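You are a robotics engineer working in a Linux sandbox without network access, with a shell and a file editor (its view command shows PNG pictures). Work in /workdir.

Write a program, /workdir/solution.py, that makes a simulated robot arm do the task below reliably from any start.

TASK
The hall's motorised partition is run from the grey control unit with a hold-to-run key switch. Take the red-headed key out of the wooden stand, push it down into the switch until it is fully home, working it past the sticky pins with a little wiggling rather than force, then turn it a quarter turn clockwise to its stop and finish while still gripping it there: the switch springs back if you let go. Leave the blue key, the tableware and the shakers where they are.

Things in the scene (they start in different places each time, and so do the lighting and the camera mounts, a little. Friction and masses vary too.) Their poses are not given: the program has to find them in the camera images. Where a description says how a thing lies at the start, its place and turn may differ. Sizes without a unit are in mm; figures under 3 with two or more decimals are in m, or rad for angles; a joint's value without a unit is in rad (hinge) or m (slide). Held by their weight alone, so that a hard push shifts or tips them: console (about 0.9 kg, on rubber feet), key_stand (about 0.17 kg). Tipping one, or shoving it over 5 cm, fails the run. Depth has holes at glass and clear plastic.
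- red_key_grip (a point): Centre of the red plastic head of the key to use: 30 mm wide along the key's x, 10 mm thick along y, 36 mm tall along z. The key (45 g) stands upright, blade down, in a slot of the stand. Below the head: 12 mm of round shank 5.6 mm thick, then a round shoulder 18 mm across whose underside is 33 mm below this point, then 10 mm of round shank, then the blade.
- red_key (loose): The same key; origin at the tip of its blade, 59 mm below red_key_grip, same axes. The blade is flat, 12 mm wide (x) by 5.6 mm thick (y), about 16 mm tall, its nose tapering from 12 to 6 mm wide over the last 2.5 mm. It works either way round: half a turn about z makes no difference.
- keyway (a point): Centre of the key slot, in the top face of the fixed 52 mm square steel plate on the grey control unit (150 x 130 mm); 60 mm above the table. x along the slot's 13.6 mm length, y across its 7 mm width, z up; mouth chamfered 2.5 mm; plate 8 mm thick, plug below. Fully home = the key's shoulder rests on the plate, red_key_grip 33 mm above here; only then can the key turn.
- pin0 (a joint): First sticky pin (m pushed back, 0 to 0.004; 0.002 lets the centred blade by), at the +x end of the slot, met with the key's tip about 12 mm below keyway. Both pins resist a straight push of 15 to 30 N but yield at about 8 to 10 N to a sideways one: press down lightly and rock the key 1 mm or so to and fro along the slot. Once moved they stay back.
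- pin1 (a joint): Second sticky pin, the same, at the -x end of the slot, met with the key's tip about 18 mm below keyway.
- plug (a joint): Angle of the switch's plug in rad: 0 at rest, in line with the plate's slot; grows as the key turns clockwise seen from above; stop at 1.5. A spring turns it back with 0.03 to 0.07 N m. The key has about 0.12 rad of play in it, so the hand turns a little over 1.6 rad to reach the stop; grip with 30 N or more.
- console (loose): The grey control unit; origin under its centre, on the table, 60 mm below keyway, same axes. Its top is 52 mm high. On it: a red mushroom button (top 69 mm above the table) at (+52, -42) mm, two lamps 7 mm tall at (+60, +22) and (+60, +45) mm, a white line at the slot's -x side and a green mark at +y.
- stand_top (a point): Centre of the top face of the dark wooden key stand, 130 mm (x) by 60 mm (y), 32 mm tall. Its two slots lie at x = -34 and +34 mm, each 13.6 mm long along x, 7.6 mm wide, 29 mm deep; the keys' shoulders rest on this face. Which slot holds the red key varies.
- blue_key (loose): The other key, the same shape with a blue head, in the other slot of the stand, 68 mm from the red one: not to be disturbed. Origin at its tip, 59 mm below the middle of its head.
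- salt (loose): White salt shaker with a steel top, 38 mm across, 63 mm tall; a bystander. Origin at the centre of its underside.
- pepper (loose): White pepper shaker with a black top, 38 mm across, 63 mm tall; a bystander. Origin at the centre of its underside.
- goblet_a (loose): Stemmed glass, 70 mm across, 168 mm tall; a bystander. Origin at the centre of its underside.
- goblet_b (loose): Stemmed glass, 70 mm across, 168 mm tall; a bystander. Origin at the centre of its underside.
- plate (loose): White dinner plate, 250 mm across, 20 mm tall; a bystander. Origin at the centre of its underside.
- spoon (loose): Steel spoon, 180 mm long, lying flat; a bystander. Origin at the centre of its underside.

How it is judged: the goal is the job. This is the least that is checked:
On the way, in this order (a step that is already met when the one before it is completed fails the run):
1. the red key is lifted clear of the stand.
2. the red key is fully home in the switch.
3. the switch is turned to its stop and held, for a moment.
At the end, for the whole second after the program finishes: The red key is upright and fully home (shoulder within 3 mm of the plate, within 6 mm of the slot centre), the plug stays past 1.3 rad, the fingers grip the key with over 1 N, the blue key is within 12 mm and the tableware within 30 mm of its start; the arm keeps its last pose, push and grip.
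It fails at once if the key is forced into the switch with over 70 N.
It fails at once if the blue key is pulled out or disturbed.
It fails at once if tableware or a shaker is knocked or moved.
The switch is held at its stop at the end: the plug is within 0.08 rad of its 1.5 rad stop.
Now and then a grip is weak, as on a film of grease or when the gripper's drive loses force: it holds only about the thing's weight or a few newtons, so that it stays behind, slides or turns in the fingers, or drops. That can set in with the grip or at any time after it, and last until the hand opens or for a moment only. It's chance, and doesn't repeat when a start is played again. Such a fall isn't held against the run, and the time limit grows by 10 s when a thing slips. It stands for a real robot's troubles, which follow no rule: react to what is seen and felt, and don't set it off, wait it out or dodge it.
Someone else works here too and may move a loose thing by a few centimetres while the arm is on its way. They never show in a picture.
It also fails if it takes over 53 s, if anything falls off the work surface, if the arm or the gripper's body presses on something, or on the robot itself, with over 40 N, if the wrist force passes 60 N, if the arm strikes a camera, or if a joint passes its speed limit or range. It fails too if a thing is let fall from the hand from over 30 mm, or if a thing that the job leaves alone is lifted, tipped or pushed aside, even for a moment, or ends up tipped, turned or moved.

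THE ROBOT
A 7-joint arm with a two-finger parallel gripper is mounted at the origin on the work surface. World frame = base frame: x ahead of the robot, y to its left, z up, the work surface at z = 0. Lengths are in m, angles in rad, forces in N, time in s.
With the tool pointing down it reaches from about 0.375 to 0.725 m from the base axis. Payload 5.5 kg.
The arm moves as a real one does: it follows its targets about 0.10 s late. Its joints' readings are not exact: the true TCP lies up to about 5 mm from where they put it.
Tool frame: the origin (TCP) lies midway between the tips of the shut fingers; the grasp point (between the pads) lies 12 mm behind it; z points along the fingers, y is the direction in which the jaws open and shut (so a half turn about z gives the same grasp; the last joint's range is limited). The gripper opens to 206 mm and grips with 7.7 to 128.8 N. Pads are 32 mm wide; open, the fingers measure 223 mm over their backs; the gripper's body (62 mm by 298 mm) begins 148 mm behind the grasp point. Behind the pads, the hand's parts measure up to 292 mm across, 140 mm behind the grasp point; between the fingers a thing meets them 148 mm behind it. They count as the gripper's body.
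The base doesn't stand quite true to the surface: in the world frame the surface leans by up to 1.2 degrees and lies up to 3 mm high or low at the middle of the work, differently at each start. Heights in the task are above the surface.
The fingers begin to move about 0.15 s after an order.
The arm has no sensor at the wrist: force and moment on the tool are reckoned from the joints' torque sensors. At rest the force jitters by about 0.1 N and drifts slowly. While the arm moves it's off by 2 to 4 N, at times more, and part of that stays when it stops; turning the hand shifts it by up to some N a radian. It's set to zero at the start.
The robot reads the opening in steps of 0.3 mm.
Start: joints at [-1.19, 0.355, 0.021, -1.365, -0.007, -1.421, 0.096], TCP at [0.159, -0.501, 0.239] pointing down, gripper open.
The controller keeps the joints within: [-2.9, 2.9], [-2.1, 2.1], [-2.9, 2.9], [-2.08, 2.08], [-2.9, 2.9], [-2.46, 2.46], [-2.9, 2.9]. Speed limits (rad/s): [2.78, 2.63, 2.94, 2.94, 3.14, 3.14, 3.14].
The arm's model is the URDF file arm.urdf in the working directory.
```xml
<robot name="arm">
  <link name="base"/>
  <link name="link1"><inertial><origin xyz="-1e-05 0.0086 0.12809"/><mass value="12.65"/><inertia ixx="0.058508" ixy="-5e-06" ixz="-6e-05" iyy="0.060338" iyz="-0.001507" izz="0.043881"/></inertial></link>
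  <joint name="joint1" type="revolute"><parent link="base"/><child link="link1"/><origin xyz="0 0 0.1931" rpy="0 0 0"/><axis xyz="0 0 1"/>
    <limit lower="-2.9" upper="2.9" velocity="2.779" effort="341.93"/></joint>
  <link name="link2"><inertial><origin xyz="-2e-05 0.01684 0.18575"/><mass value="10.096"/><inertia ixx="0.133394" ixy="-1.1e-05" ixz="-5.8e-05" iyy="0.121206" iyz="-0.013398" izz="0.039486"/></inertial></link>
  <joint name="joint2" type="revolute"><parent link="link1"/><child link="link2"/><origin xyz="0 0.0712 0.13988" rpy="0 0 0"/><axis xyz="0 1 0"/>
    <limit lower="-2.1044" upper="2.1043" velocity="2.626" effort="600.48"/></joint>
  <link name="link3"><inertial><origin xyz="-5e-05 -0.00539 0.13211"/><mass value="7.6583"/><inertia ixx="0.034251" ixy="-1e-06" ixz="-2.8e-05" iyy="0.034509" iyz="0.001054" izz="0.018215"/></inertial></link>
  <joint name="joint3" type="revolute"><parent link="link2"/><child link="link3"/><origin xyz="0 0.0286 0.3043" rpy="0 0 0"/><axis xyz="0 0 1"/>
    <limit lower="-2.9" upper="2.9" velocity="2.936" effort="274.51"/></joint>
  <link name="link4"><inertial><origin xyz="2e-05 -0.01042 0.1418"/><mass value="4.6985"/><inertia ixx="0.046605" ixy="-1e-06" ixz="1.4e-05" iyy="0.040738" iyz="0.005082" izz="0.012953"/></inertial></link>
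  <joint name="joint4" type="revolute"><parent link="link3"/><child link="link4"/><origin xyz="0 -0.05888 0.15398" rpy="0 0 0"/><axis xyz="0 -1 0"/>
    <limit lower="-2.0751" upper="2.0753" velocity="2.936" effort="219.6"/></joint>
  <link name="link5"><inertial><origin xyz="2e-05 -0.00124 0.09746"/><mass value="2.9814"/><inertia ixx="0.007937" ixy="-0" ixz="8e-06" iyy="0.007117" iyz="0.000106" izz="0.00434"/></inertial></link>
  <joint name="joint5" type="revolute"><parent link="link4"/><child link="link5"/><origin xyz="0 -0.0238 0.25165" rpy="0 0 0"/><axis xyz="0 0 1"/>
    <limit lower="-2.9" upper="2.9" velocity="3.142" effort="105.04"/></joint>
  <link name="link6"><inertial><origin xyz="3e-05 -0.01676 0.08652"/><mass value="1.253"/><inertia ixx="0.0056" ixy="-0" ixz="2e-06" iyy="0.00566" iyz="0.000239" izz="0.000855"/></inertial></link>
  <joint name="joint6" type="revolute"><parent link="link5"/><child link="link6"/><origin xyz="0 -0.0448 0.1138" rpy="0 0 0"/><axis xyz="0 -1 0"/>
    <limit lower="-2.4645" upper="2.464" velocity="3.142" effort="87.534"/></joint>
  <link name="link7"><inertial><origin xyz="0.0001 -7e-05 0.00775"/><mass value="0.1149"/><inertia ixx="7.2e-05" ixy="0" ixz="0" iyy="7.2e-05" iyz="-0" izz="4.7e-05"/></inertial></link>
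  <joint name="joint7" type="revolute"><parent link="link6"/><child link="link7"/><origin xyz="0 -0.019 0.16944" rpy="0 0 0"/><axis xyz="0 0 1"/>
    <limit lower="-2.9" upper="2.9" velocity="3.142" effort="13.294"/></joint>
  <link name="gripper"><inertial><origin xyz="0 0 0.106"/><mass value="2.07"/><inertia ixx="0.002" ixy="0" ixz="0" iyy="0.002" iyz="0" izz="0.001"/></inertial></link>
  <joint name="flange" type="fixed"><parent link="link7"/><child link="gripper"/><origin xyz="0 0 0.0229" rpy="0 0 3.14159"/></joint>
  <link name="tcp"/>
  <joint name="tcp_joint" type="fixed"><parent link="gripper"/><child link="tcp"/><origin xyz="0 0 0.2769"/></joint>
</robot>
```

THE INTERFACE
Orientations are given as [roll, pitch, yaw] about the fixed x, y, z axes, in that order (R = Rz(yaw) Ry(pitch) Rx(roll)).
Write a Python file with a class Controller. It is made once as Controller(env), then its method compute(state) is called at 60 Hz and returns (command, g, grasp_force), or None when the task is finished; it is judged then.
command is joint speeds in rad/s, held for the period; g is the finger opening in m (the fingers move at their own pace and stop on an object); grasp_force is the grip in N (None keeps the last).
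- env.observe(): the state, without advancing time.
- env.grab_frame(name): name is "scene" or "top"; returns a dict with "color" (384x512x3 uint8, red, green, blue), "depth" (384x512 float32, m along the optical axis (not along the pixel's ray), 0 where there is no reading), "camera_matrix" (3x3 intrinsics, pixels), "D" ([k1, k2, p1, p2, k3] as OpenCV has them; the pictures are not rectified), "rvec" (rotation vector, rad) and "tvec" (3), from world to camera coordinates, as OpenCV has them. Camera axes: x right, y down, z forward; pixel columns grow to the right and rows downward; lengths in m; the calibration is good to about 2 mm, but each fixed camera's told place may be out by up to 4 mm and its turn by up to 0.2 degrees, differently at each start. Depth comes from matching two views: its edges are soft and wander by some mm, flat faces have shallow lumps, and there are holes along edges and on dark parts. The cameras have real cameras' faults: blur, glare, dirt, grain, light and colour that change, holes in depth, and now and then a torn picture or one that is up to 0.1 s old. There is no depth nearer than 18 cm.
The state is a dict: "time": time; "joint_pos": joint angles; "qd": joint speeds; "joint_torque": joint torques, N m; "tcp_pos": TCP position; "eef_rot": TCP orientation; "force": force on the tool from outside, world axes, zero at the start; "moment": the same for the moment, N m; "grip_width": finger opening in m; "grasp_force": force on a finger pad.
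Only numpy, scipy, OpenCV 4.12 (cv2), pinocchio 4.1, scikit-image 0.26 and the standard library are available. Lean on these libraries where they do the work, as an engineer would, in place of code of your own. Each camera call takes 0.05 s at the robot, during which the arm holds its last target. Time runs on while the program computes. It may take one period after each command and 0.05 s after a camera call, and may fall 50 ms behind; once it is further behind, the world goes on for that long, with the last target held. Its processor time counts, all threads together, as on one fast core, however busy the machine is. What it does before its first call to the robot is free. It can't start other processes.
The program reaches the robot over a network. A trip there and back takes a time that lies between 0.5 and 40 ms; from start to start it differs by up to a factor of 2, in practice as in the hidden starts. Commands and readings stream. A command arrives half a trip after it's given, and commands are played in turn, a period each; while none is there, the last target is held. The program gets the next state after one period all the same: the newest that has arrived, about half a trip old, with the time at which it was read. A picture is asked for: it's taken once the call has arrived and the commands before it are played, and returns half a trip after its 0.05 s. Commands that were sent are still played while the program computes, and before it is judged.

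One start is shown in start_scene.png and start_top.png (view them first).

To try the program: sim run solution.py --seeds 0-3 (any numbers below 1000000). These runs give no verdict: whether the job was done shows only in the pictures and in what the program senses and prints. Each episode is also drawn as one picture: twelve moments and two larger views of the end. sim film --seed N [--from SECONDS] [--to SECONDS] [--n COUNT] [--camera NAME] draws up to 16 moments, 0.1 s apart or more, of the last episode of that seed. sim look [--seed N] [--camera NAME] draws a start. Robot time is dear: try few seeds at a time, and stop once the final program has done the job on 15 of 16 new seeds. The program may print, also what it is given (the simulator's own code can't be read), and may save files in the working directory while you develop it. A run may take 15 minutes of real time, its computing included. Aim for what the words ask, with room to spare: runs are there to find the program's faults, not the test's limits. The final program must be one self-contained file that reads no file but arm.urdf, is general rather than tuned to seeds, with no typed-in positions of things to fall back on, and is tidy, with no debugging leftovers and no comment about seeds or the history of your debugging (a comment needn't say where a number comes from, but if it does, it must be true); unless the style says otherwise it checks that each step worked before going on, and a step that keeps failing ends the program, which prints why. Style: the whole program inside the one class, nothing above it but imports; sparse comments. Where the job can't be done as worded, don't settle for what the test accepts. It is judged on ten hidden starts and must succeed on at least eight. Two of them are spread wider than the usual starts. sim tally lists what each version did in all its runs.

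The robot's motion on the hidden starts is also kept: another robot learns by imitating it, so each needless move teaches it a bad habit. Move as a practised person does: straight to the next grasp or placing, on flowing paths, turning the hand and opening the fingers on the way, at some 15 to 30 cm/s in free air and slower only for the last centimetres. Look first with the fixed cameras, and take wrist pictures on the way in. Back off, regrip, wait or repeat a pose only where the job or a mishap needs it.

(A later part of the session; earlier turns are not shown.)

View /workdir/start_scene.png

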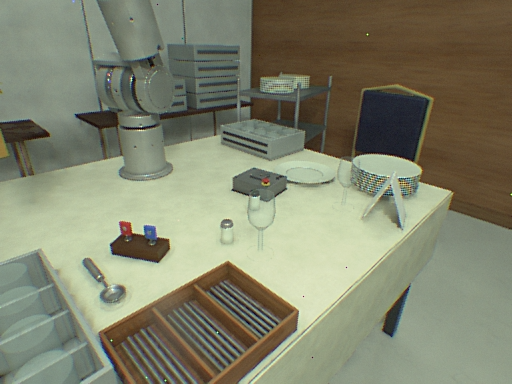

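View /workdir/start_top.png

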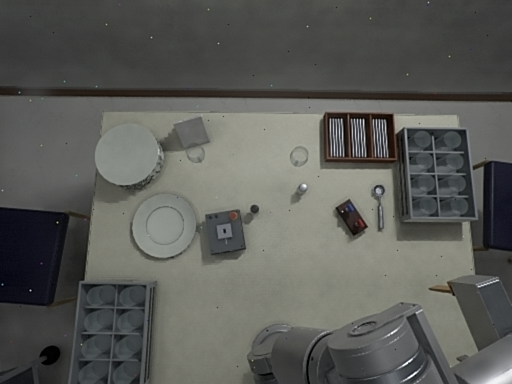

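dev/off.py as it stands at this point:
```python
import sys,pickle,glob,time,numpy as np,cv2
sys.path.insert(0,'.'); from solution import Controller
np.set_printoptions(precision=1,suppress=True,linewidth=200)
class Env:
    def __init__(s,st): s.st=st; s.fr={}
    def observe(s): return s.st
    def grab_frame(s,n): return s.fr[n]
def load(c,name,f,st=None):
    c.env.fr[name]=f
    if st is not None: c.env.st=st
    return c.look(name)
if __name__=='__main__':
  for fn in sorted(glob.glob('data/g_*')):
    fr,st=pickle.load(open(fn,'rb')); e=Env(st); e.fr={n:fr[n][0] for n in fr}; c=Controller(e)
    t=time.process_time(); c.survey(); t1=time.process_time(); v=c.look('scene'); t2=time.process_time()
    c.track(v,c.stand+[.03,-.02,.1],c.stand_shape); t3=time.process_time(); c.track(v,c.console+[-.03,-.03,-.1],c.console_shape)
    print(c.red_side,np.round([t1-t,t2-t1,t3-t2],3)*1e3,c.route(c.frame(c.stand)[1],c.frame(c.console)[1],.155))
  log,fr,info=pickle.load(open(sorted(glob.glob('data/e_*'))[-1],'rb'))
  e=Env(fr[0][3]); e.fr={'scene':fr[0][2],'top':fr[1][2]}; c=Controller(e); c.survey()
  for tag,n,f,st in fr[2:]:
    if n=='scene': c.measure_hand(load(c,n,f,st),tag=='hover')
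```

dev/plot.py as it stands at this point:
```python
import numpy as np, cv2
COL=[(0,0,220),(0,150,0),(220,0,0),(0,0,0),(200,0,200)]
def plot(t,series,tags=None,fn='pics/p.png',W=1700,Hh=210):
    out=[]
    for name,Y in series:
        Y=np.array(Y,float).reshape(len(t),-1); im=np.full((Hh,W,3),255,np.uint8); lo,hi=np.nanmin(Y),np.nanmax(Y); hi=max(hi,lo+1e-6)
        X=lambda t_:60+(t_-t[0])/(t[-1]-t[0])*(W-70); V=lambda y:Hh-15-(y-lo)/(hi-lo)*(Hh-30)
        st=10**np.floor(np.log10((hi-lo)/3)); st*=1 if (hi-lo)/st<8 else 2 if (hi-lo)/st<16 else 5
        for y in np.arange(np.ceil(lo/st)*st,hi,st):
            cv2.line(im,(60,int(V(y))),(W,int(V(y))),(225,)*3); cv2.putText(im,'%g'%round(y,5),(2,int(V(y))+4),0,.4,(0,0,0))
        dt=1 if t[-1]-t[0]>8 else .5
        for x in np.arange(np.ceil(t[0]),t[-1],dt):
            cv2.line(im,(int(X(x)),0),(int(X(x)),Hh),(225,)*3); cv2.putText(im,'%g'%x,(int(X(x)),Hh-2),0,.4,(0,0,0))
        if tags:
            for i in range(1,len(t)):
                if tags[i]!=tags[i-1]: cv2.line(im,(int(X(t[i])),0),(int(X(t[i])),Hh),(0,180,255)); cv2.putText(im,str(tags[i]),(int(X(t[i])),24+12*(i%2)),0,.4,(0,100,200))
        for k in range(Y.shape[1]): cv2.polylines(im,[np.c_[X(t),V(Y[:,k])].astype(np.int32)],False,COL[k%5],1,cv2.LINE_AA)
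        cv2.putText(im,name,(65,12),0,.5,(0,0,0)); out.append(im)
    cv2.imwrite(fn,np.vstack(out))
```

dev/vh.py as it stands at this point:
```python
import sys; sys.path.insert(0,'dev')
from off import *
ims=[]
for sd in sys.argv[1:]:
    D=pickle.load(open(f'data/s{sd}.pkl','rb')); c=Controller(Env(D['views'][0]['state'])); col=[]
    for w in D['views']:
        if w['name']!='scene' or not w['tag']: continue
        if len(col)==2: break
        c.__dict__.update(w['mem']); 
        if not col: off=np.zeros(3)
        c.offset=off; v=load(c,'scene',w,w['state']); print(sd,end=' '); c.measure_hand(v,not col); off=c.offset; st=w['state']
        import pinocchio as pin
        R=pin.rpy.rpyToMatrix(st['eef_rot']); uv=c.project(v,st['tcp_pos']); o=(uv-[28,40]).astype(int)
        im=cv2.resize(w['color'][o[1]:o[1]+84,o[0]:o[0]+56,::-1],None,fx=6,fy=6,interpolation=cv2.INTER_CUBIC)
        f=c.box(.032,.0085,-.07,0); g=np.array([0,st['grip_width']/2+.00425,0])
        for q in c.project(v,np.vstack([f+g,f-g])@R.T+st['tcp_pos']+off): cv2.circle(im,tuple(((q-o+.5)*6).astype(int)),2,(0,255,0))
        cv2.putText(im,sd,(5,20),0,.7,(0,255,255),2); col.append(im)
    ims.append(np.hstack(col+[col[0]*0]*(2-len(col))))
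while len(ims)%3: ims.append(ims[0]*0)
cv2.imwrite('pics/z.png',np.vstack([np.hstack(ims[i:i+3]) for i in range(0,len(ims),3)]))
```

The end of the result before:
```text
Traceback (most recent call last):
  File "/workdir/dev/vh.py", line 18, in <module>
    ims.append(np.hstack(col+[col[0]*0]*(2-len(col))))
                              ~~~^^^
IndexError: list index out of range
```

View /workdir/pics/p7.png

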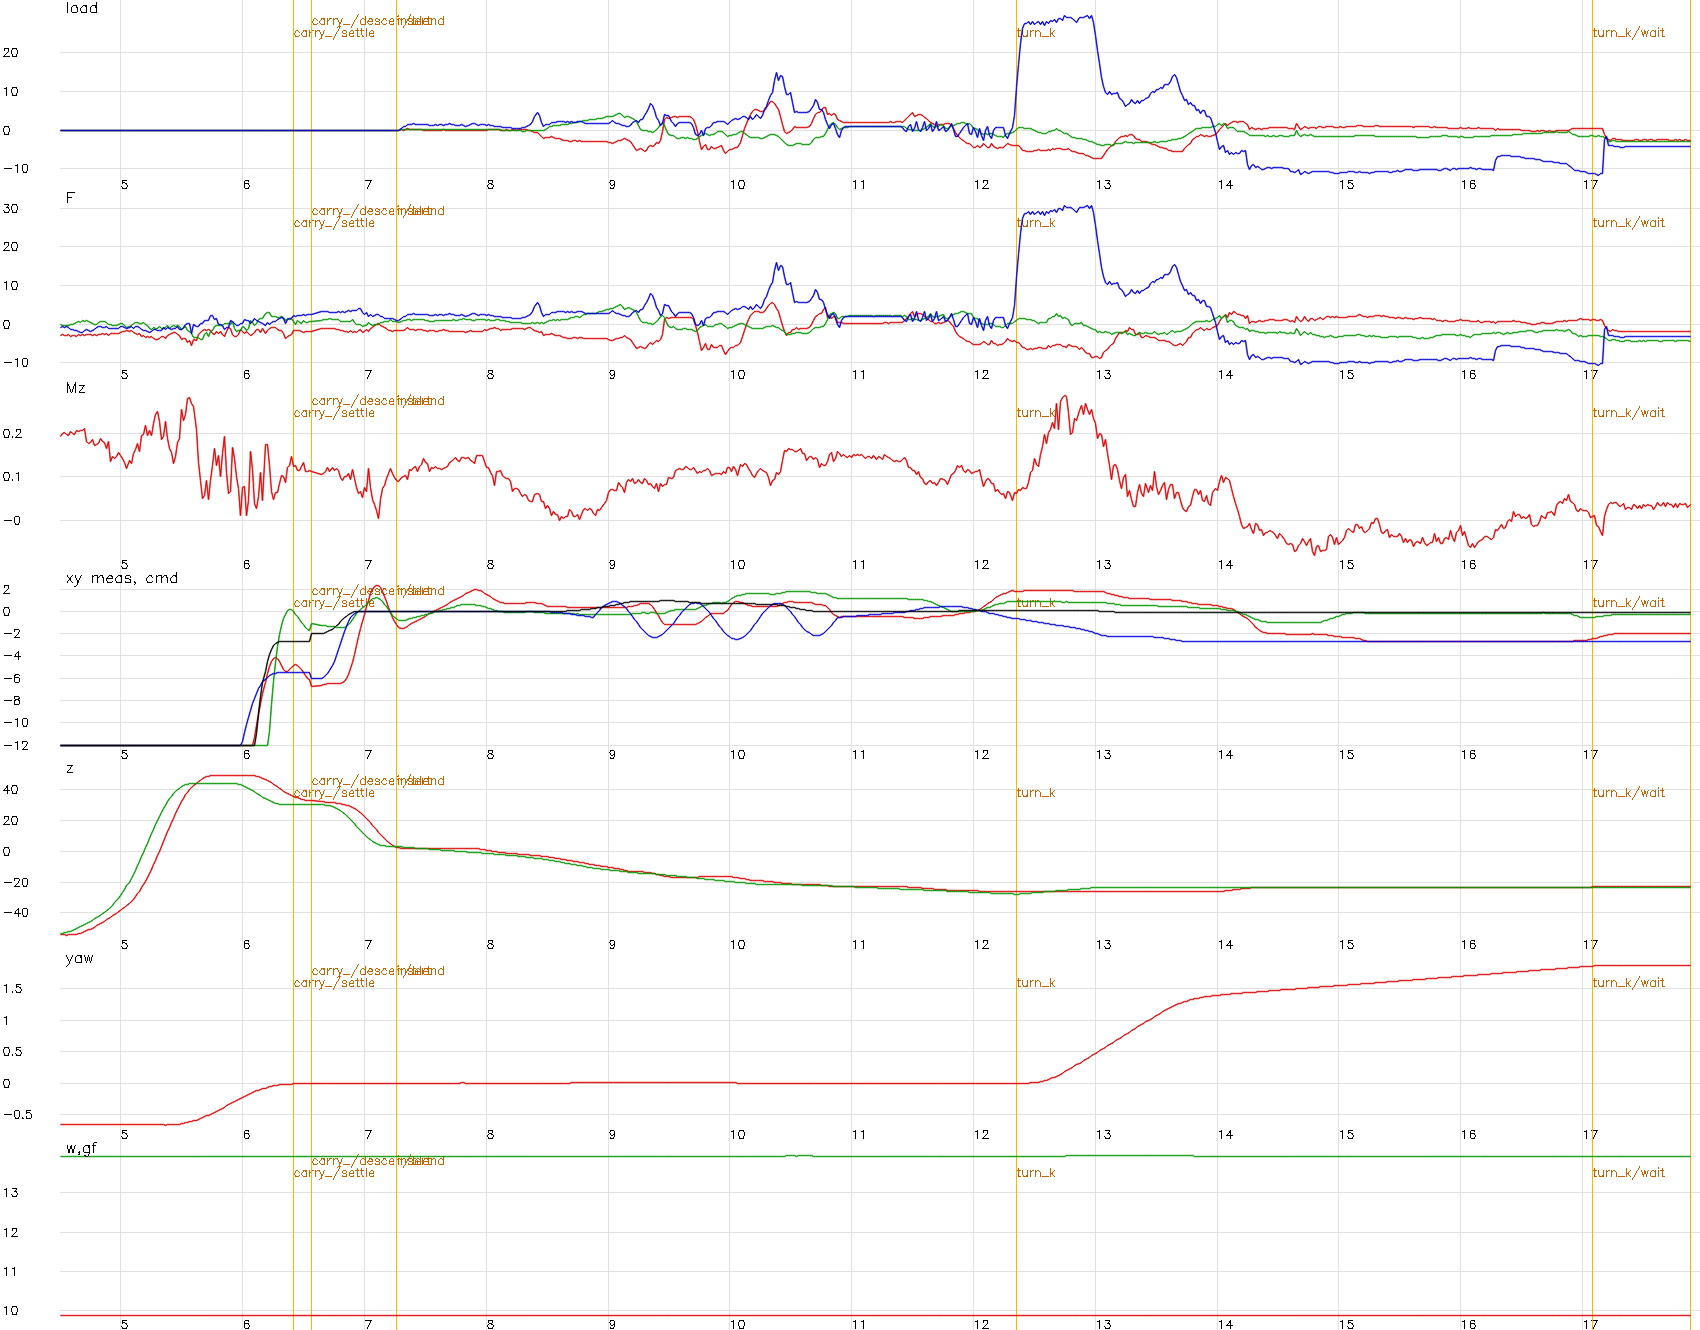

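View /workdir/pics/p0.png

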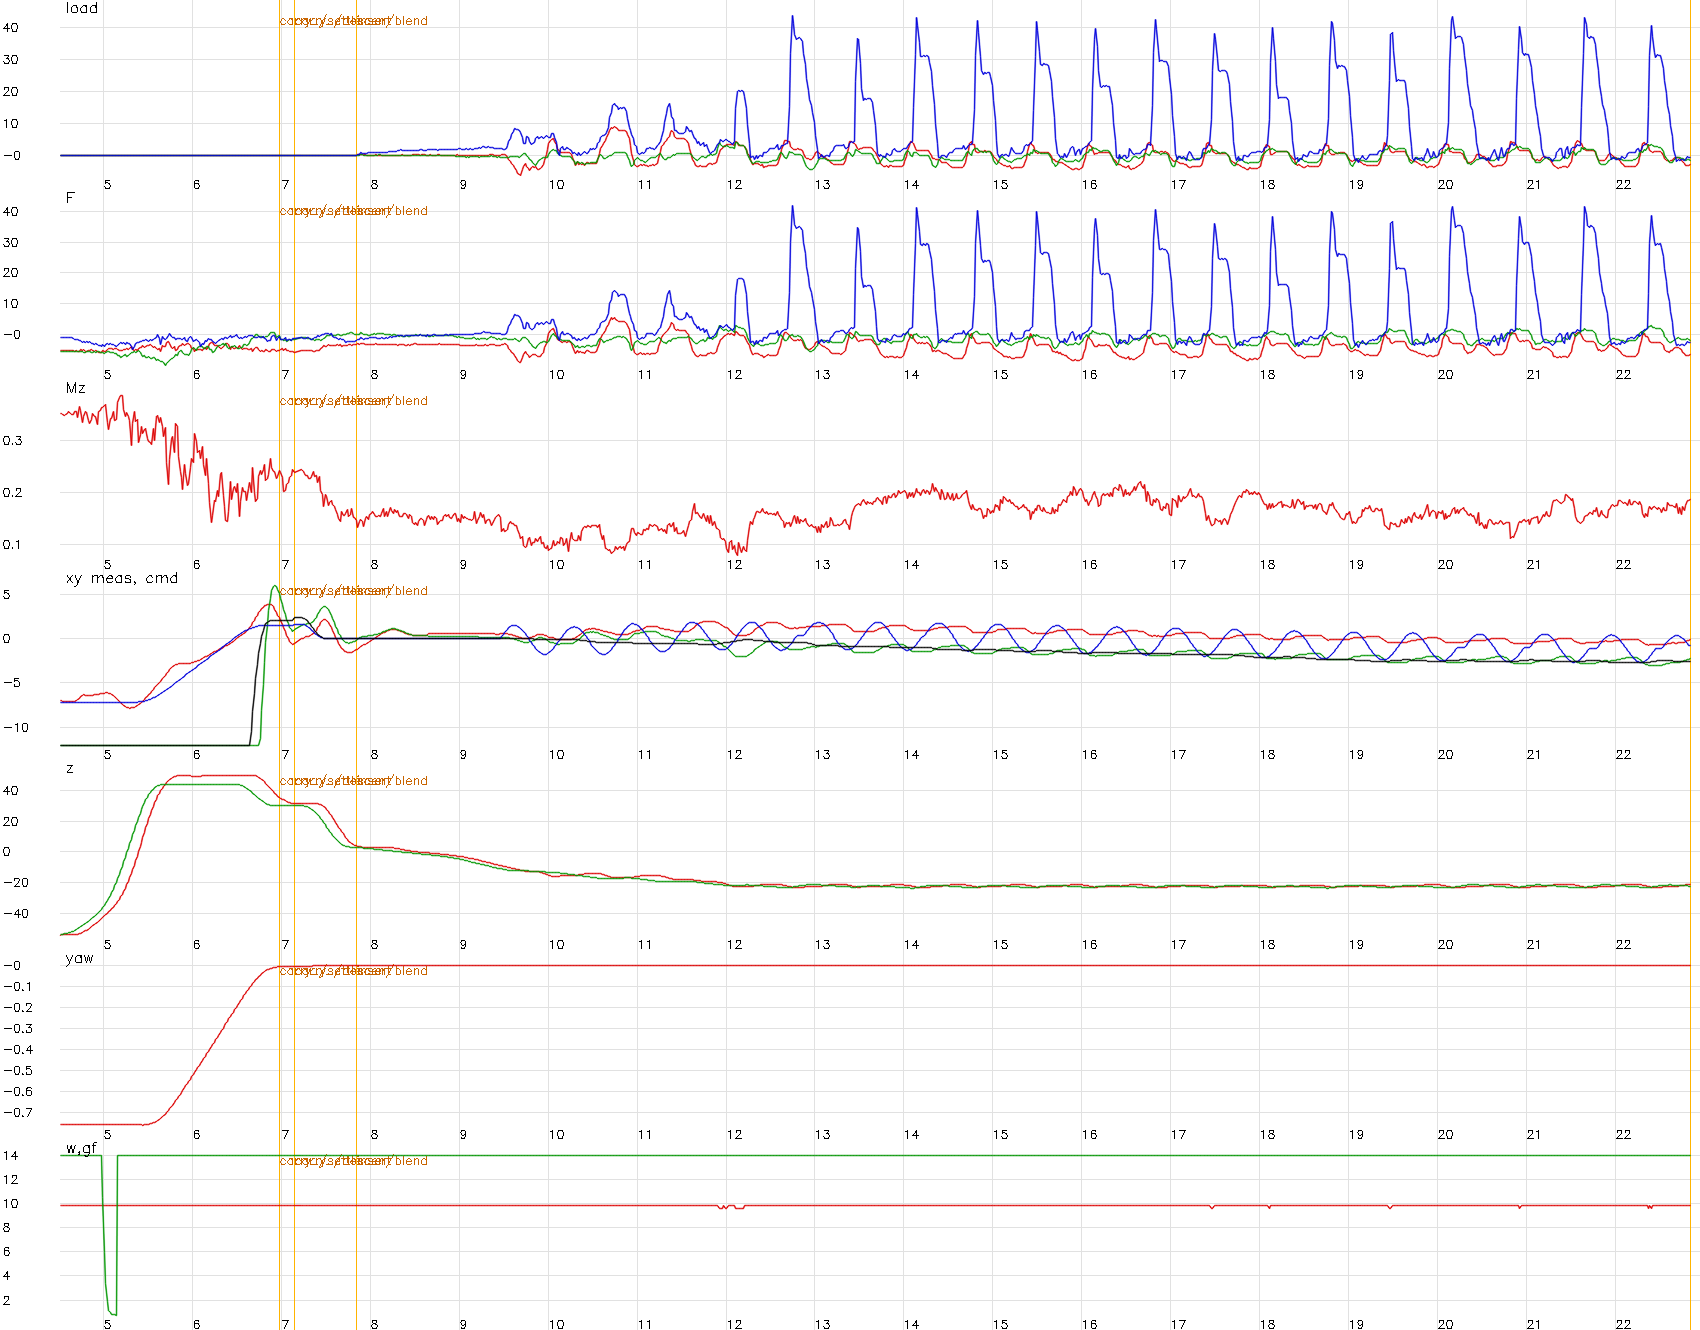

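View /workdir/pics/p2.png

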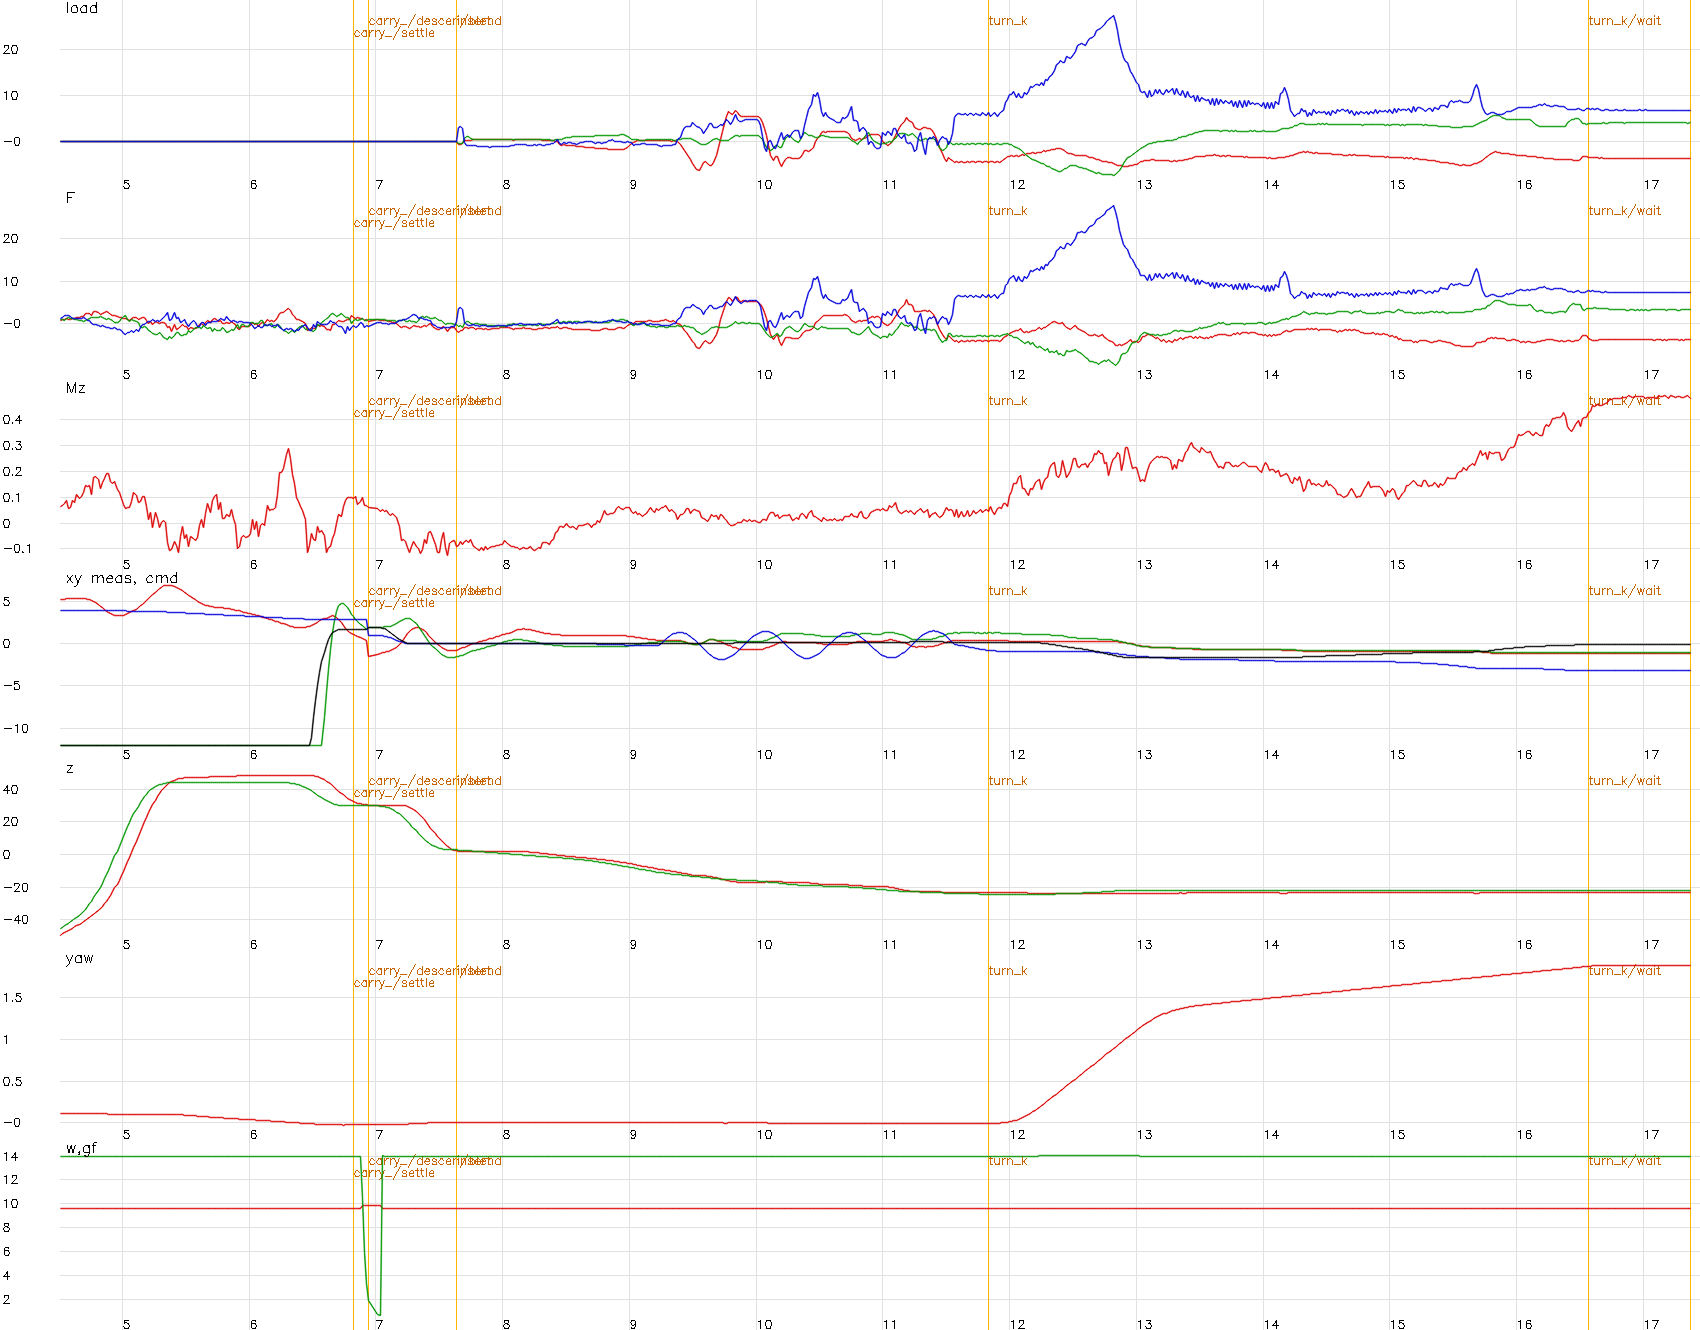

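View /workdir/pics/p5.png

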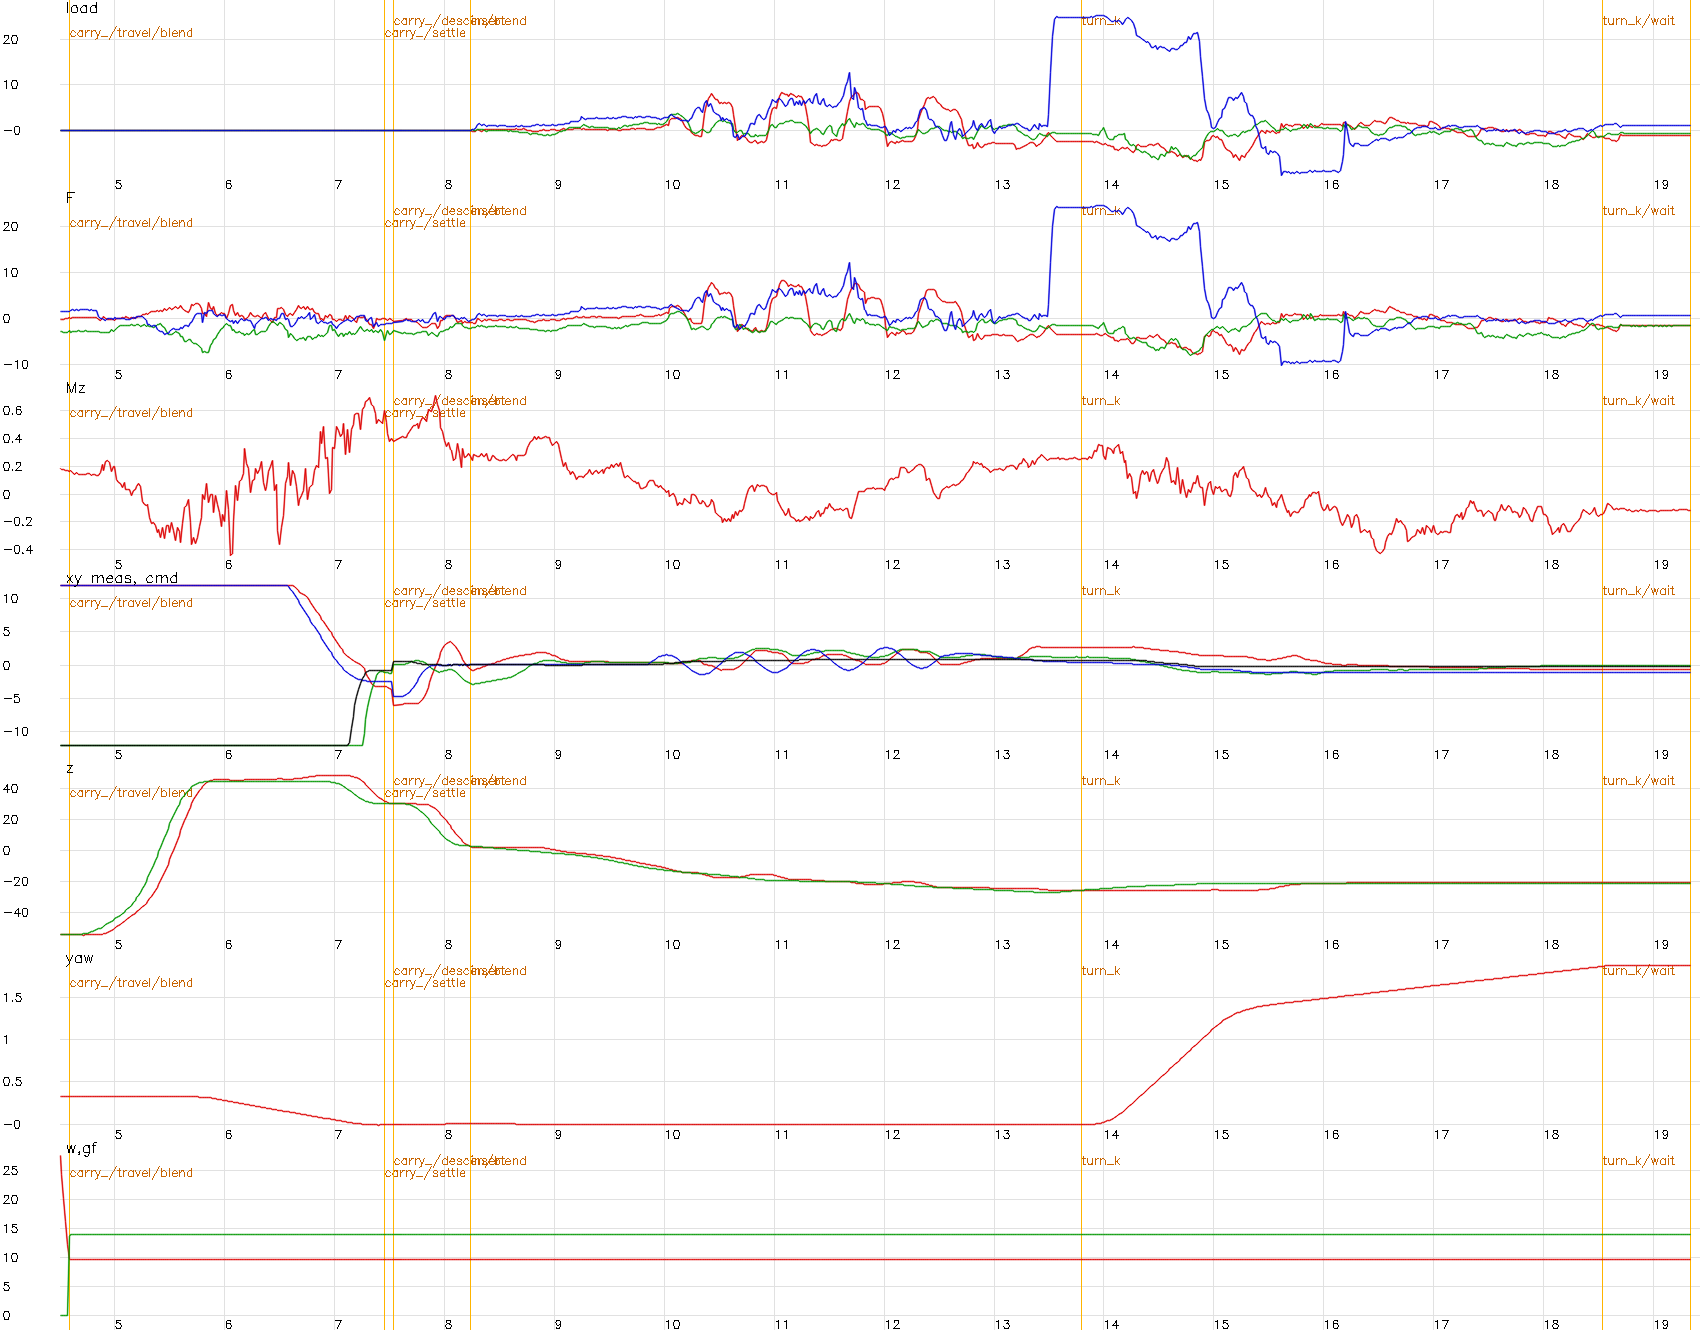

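```bash
cd /workdir; sed -i "s/or not w\['tag'\]: continue/or 'red_side' not in w['mem']: continue/" dev/vh.py; python dev/vh.py 0 1 2 3 4 5 6 7 >/dev/null
```

View /workdir/pics/z.png

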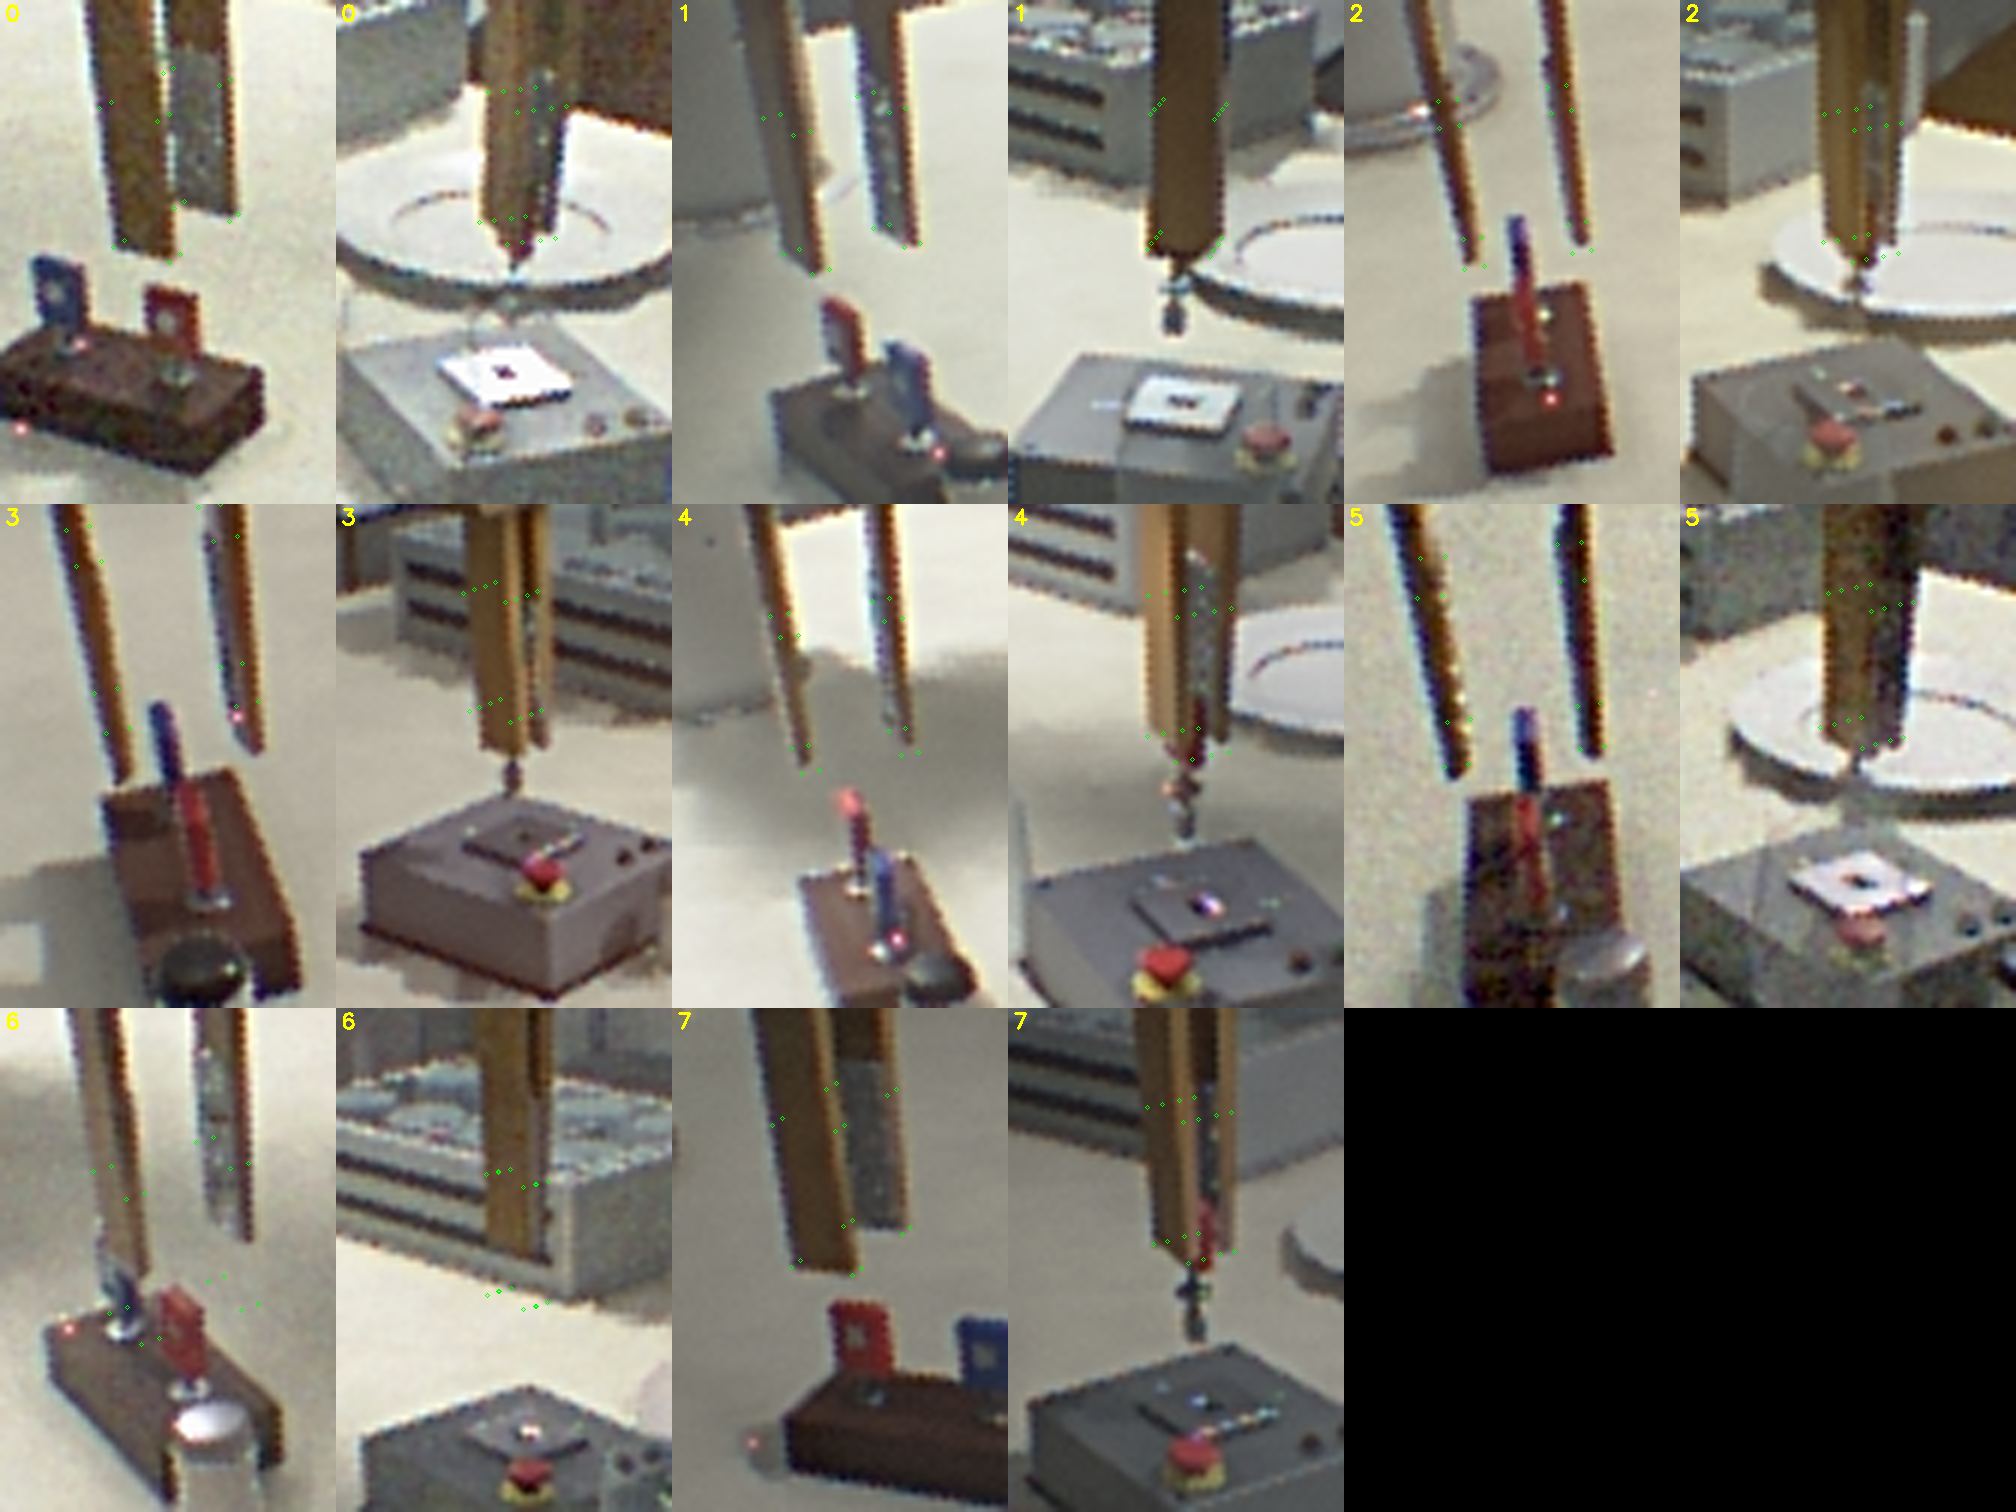

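```bash
cd /workdir; cat > dev/v4.py <<'E'
import sys; sys.path.insert(0,'dev')
from off import *; from plot import plot
import pinocchio as pin
g=np.arange(1.3,1.87,.005); Y=[]
for sd in(1,2,4):
    D=pickle.load(open(f'data/s{sd}.pkl','rb')); L=[l for l in D['log'] if l['tag']=='turn_k']; m=D['mem']
    a=m['console'][2]-np.unwrap([l['eef_rot'][2] for l in L]); y=np.interp(g,a,[l['moment']@m['up'] for l in L]); Y.append(y-y[30:60].mean())
plot(g*10,[('Mz vs 10*angle',np.c_[np.array(Y).T,np.mean(Y,0)])],Hh=400)
rows=[]
for sd in range(8):
    D=pickle.load(open(f'data/s{sd}.pkl','rb')); c=Controller(Env(D['views'][0]['state'])); row=[]
    V=[w for w in D['views'] if w['name']=='scene' and 'red_side' in w['mem']]
    for k,w in enumerate(V[:3]):
        c.__dict__.update(V[min(k+1,2)]['mem']); v=load(c,'scene',w,w['state'])
        p=c.place(c.stand,np.array([c.red_side*.034,0,.065])) if k==0 else w['state']['tcp_pos']+c.offset+[0,0,.008]
        r,gg,b=np.moveaxis(cv2.GaussianBlur(w['color'].astype(np.float32),(0,0),.7),2,0)
        red=(r-gg-abs(gg-b)*.7)/(r+gg+40)
        s=np.cross(c.up,v['eye']-p); s/=np.linalg.norm(s); z,u=np.mgrid[.03:-.05:-.001,-.03:.03:.001]
        px=c.project(v,p+u[...,None]*s+z[...,None]*c.up); R=c.sample(red,px)
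        a=cv2.applyColorMap(np.clip(R*500,0,255).astype(np.uint8),cv2.COLORMAP_TURBO); b_=c.sample(w['color'],px)[...,::-1].copy(); a[48,::3]=255
        row+=[b_,a]
    rows.append(np.hstack(row))
cv2.imwrite('pics/z.png',cv2.resize(np.hstack([np.vstack(rows[:4]),np.vstack(rows[4:])]),None,fx=2.6,fy=2.6))
E
python dev/v4.py
```

View /workdir/pics/z.png

View /workdir/pics/p.png

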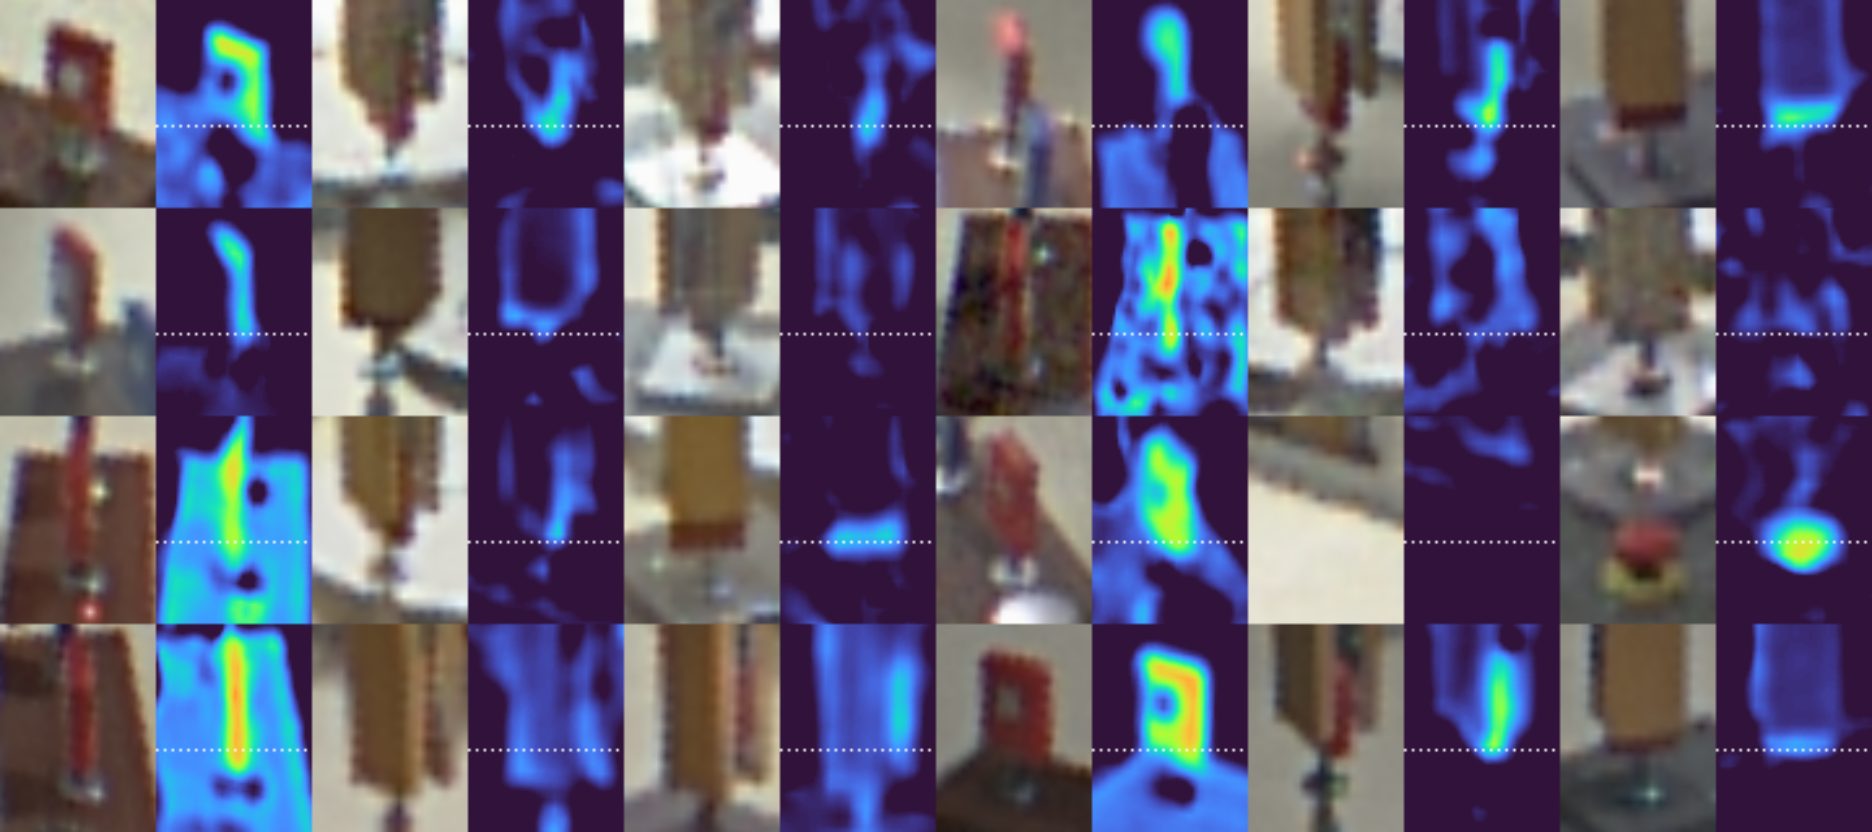

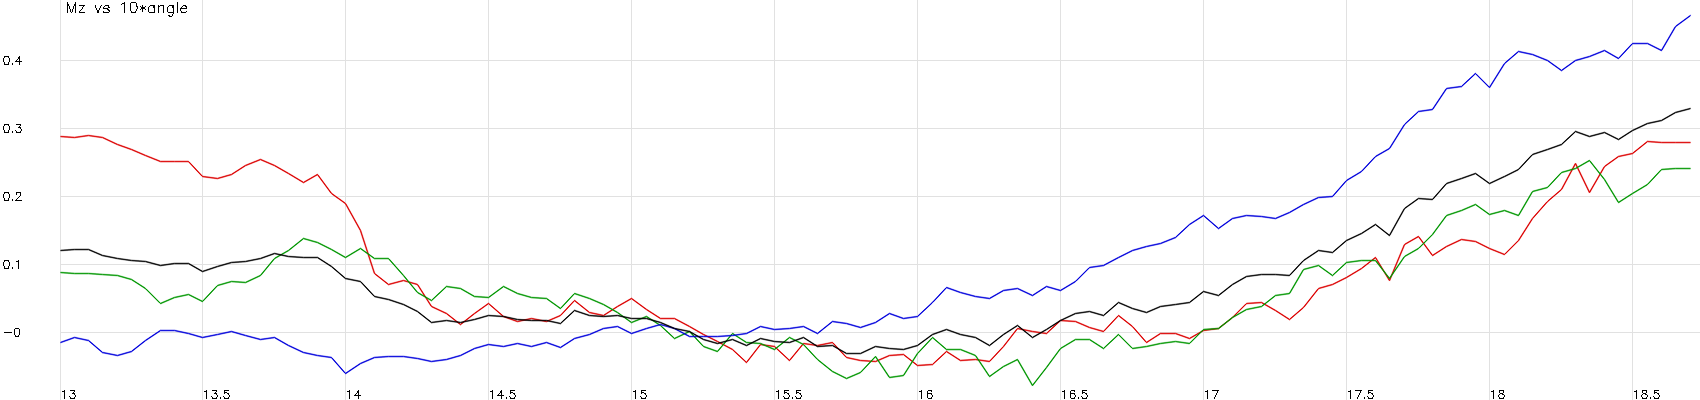

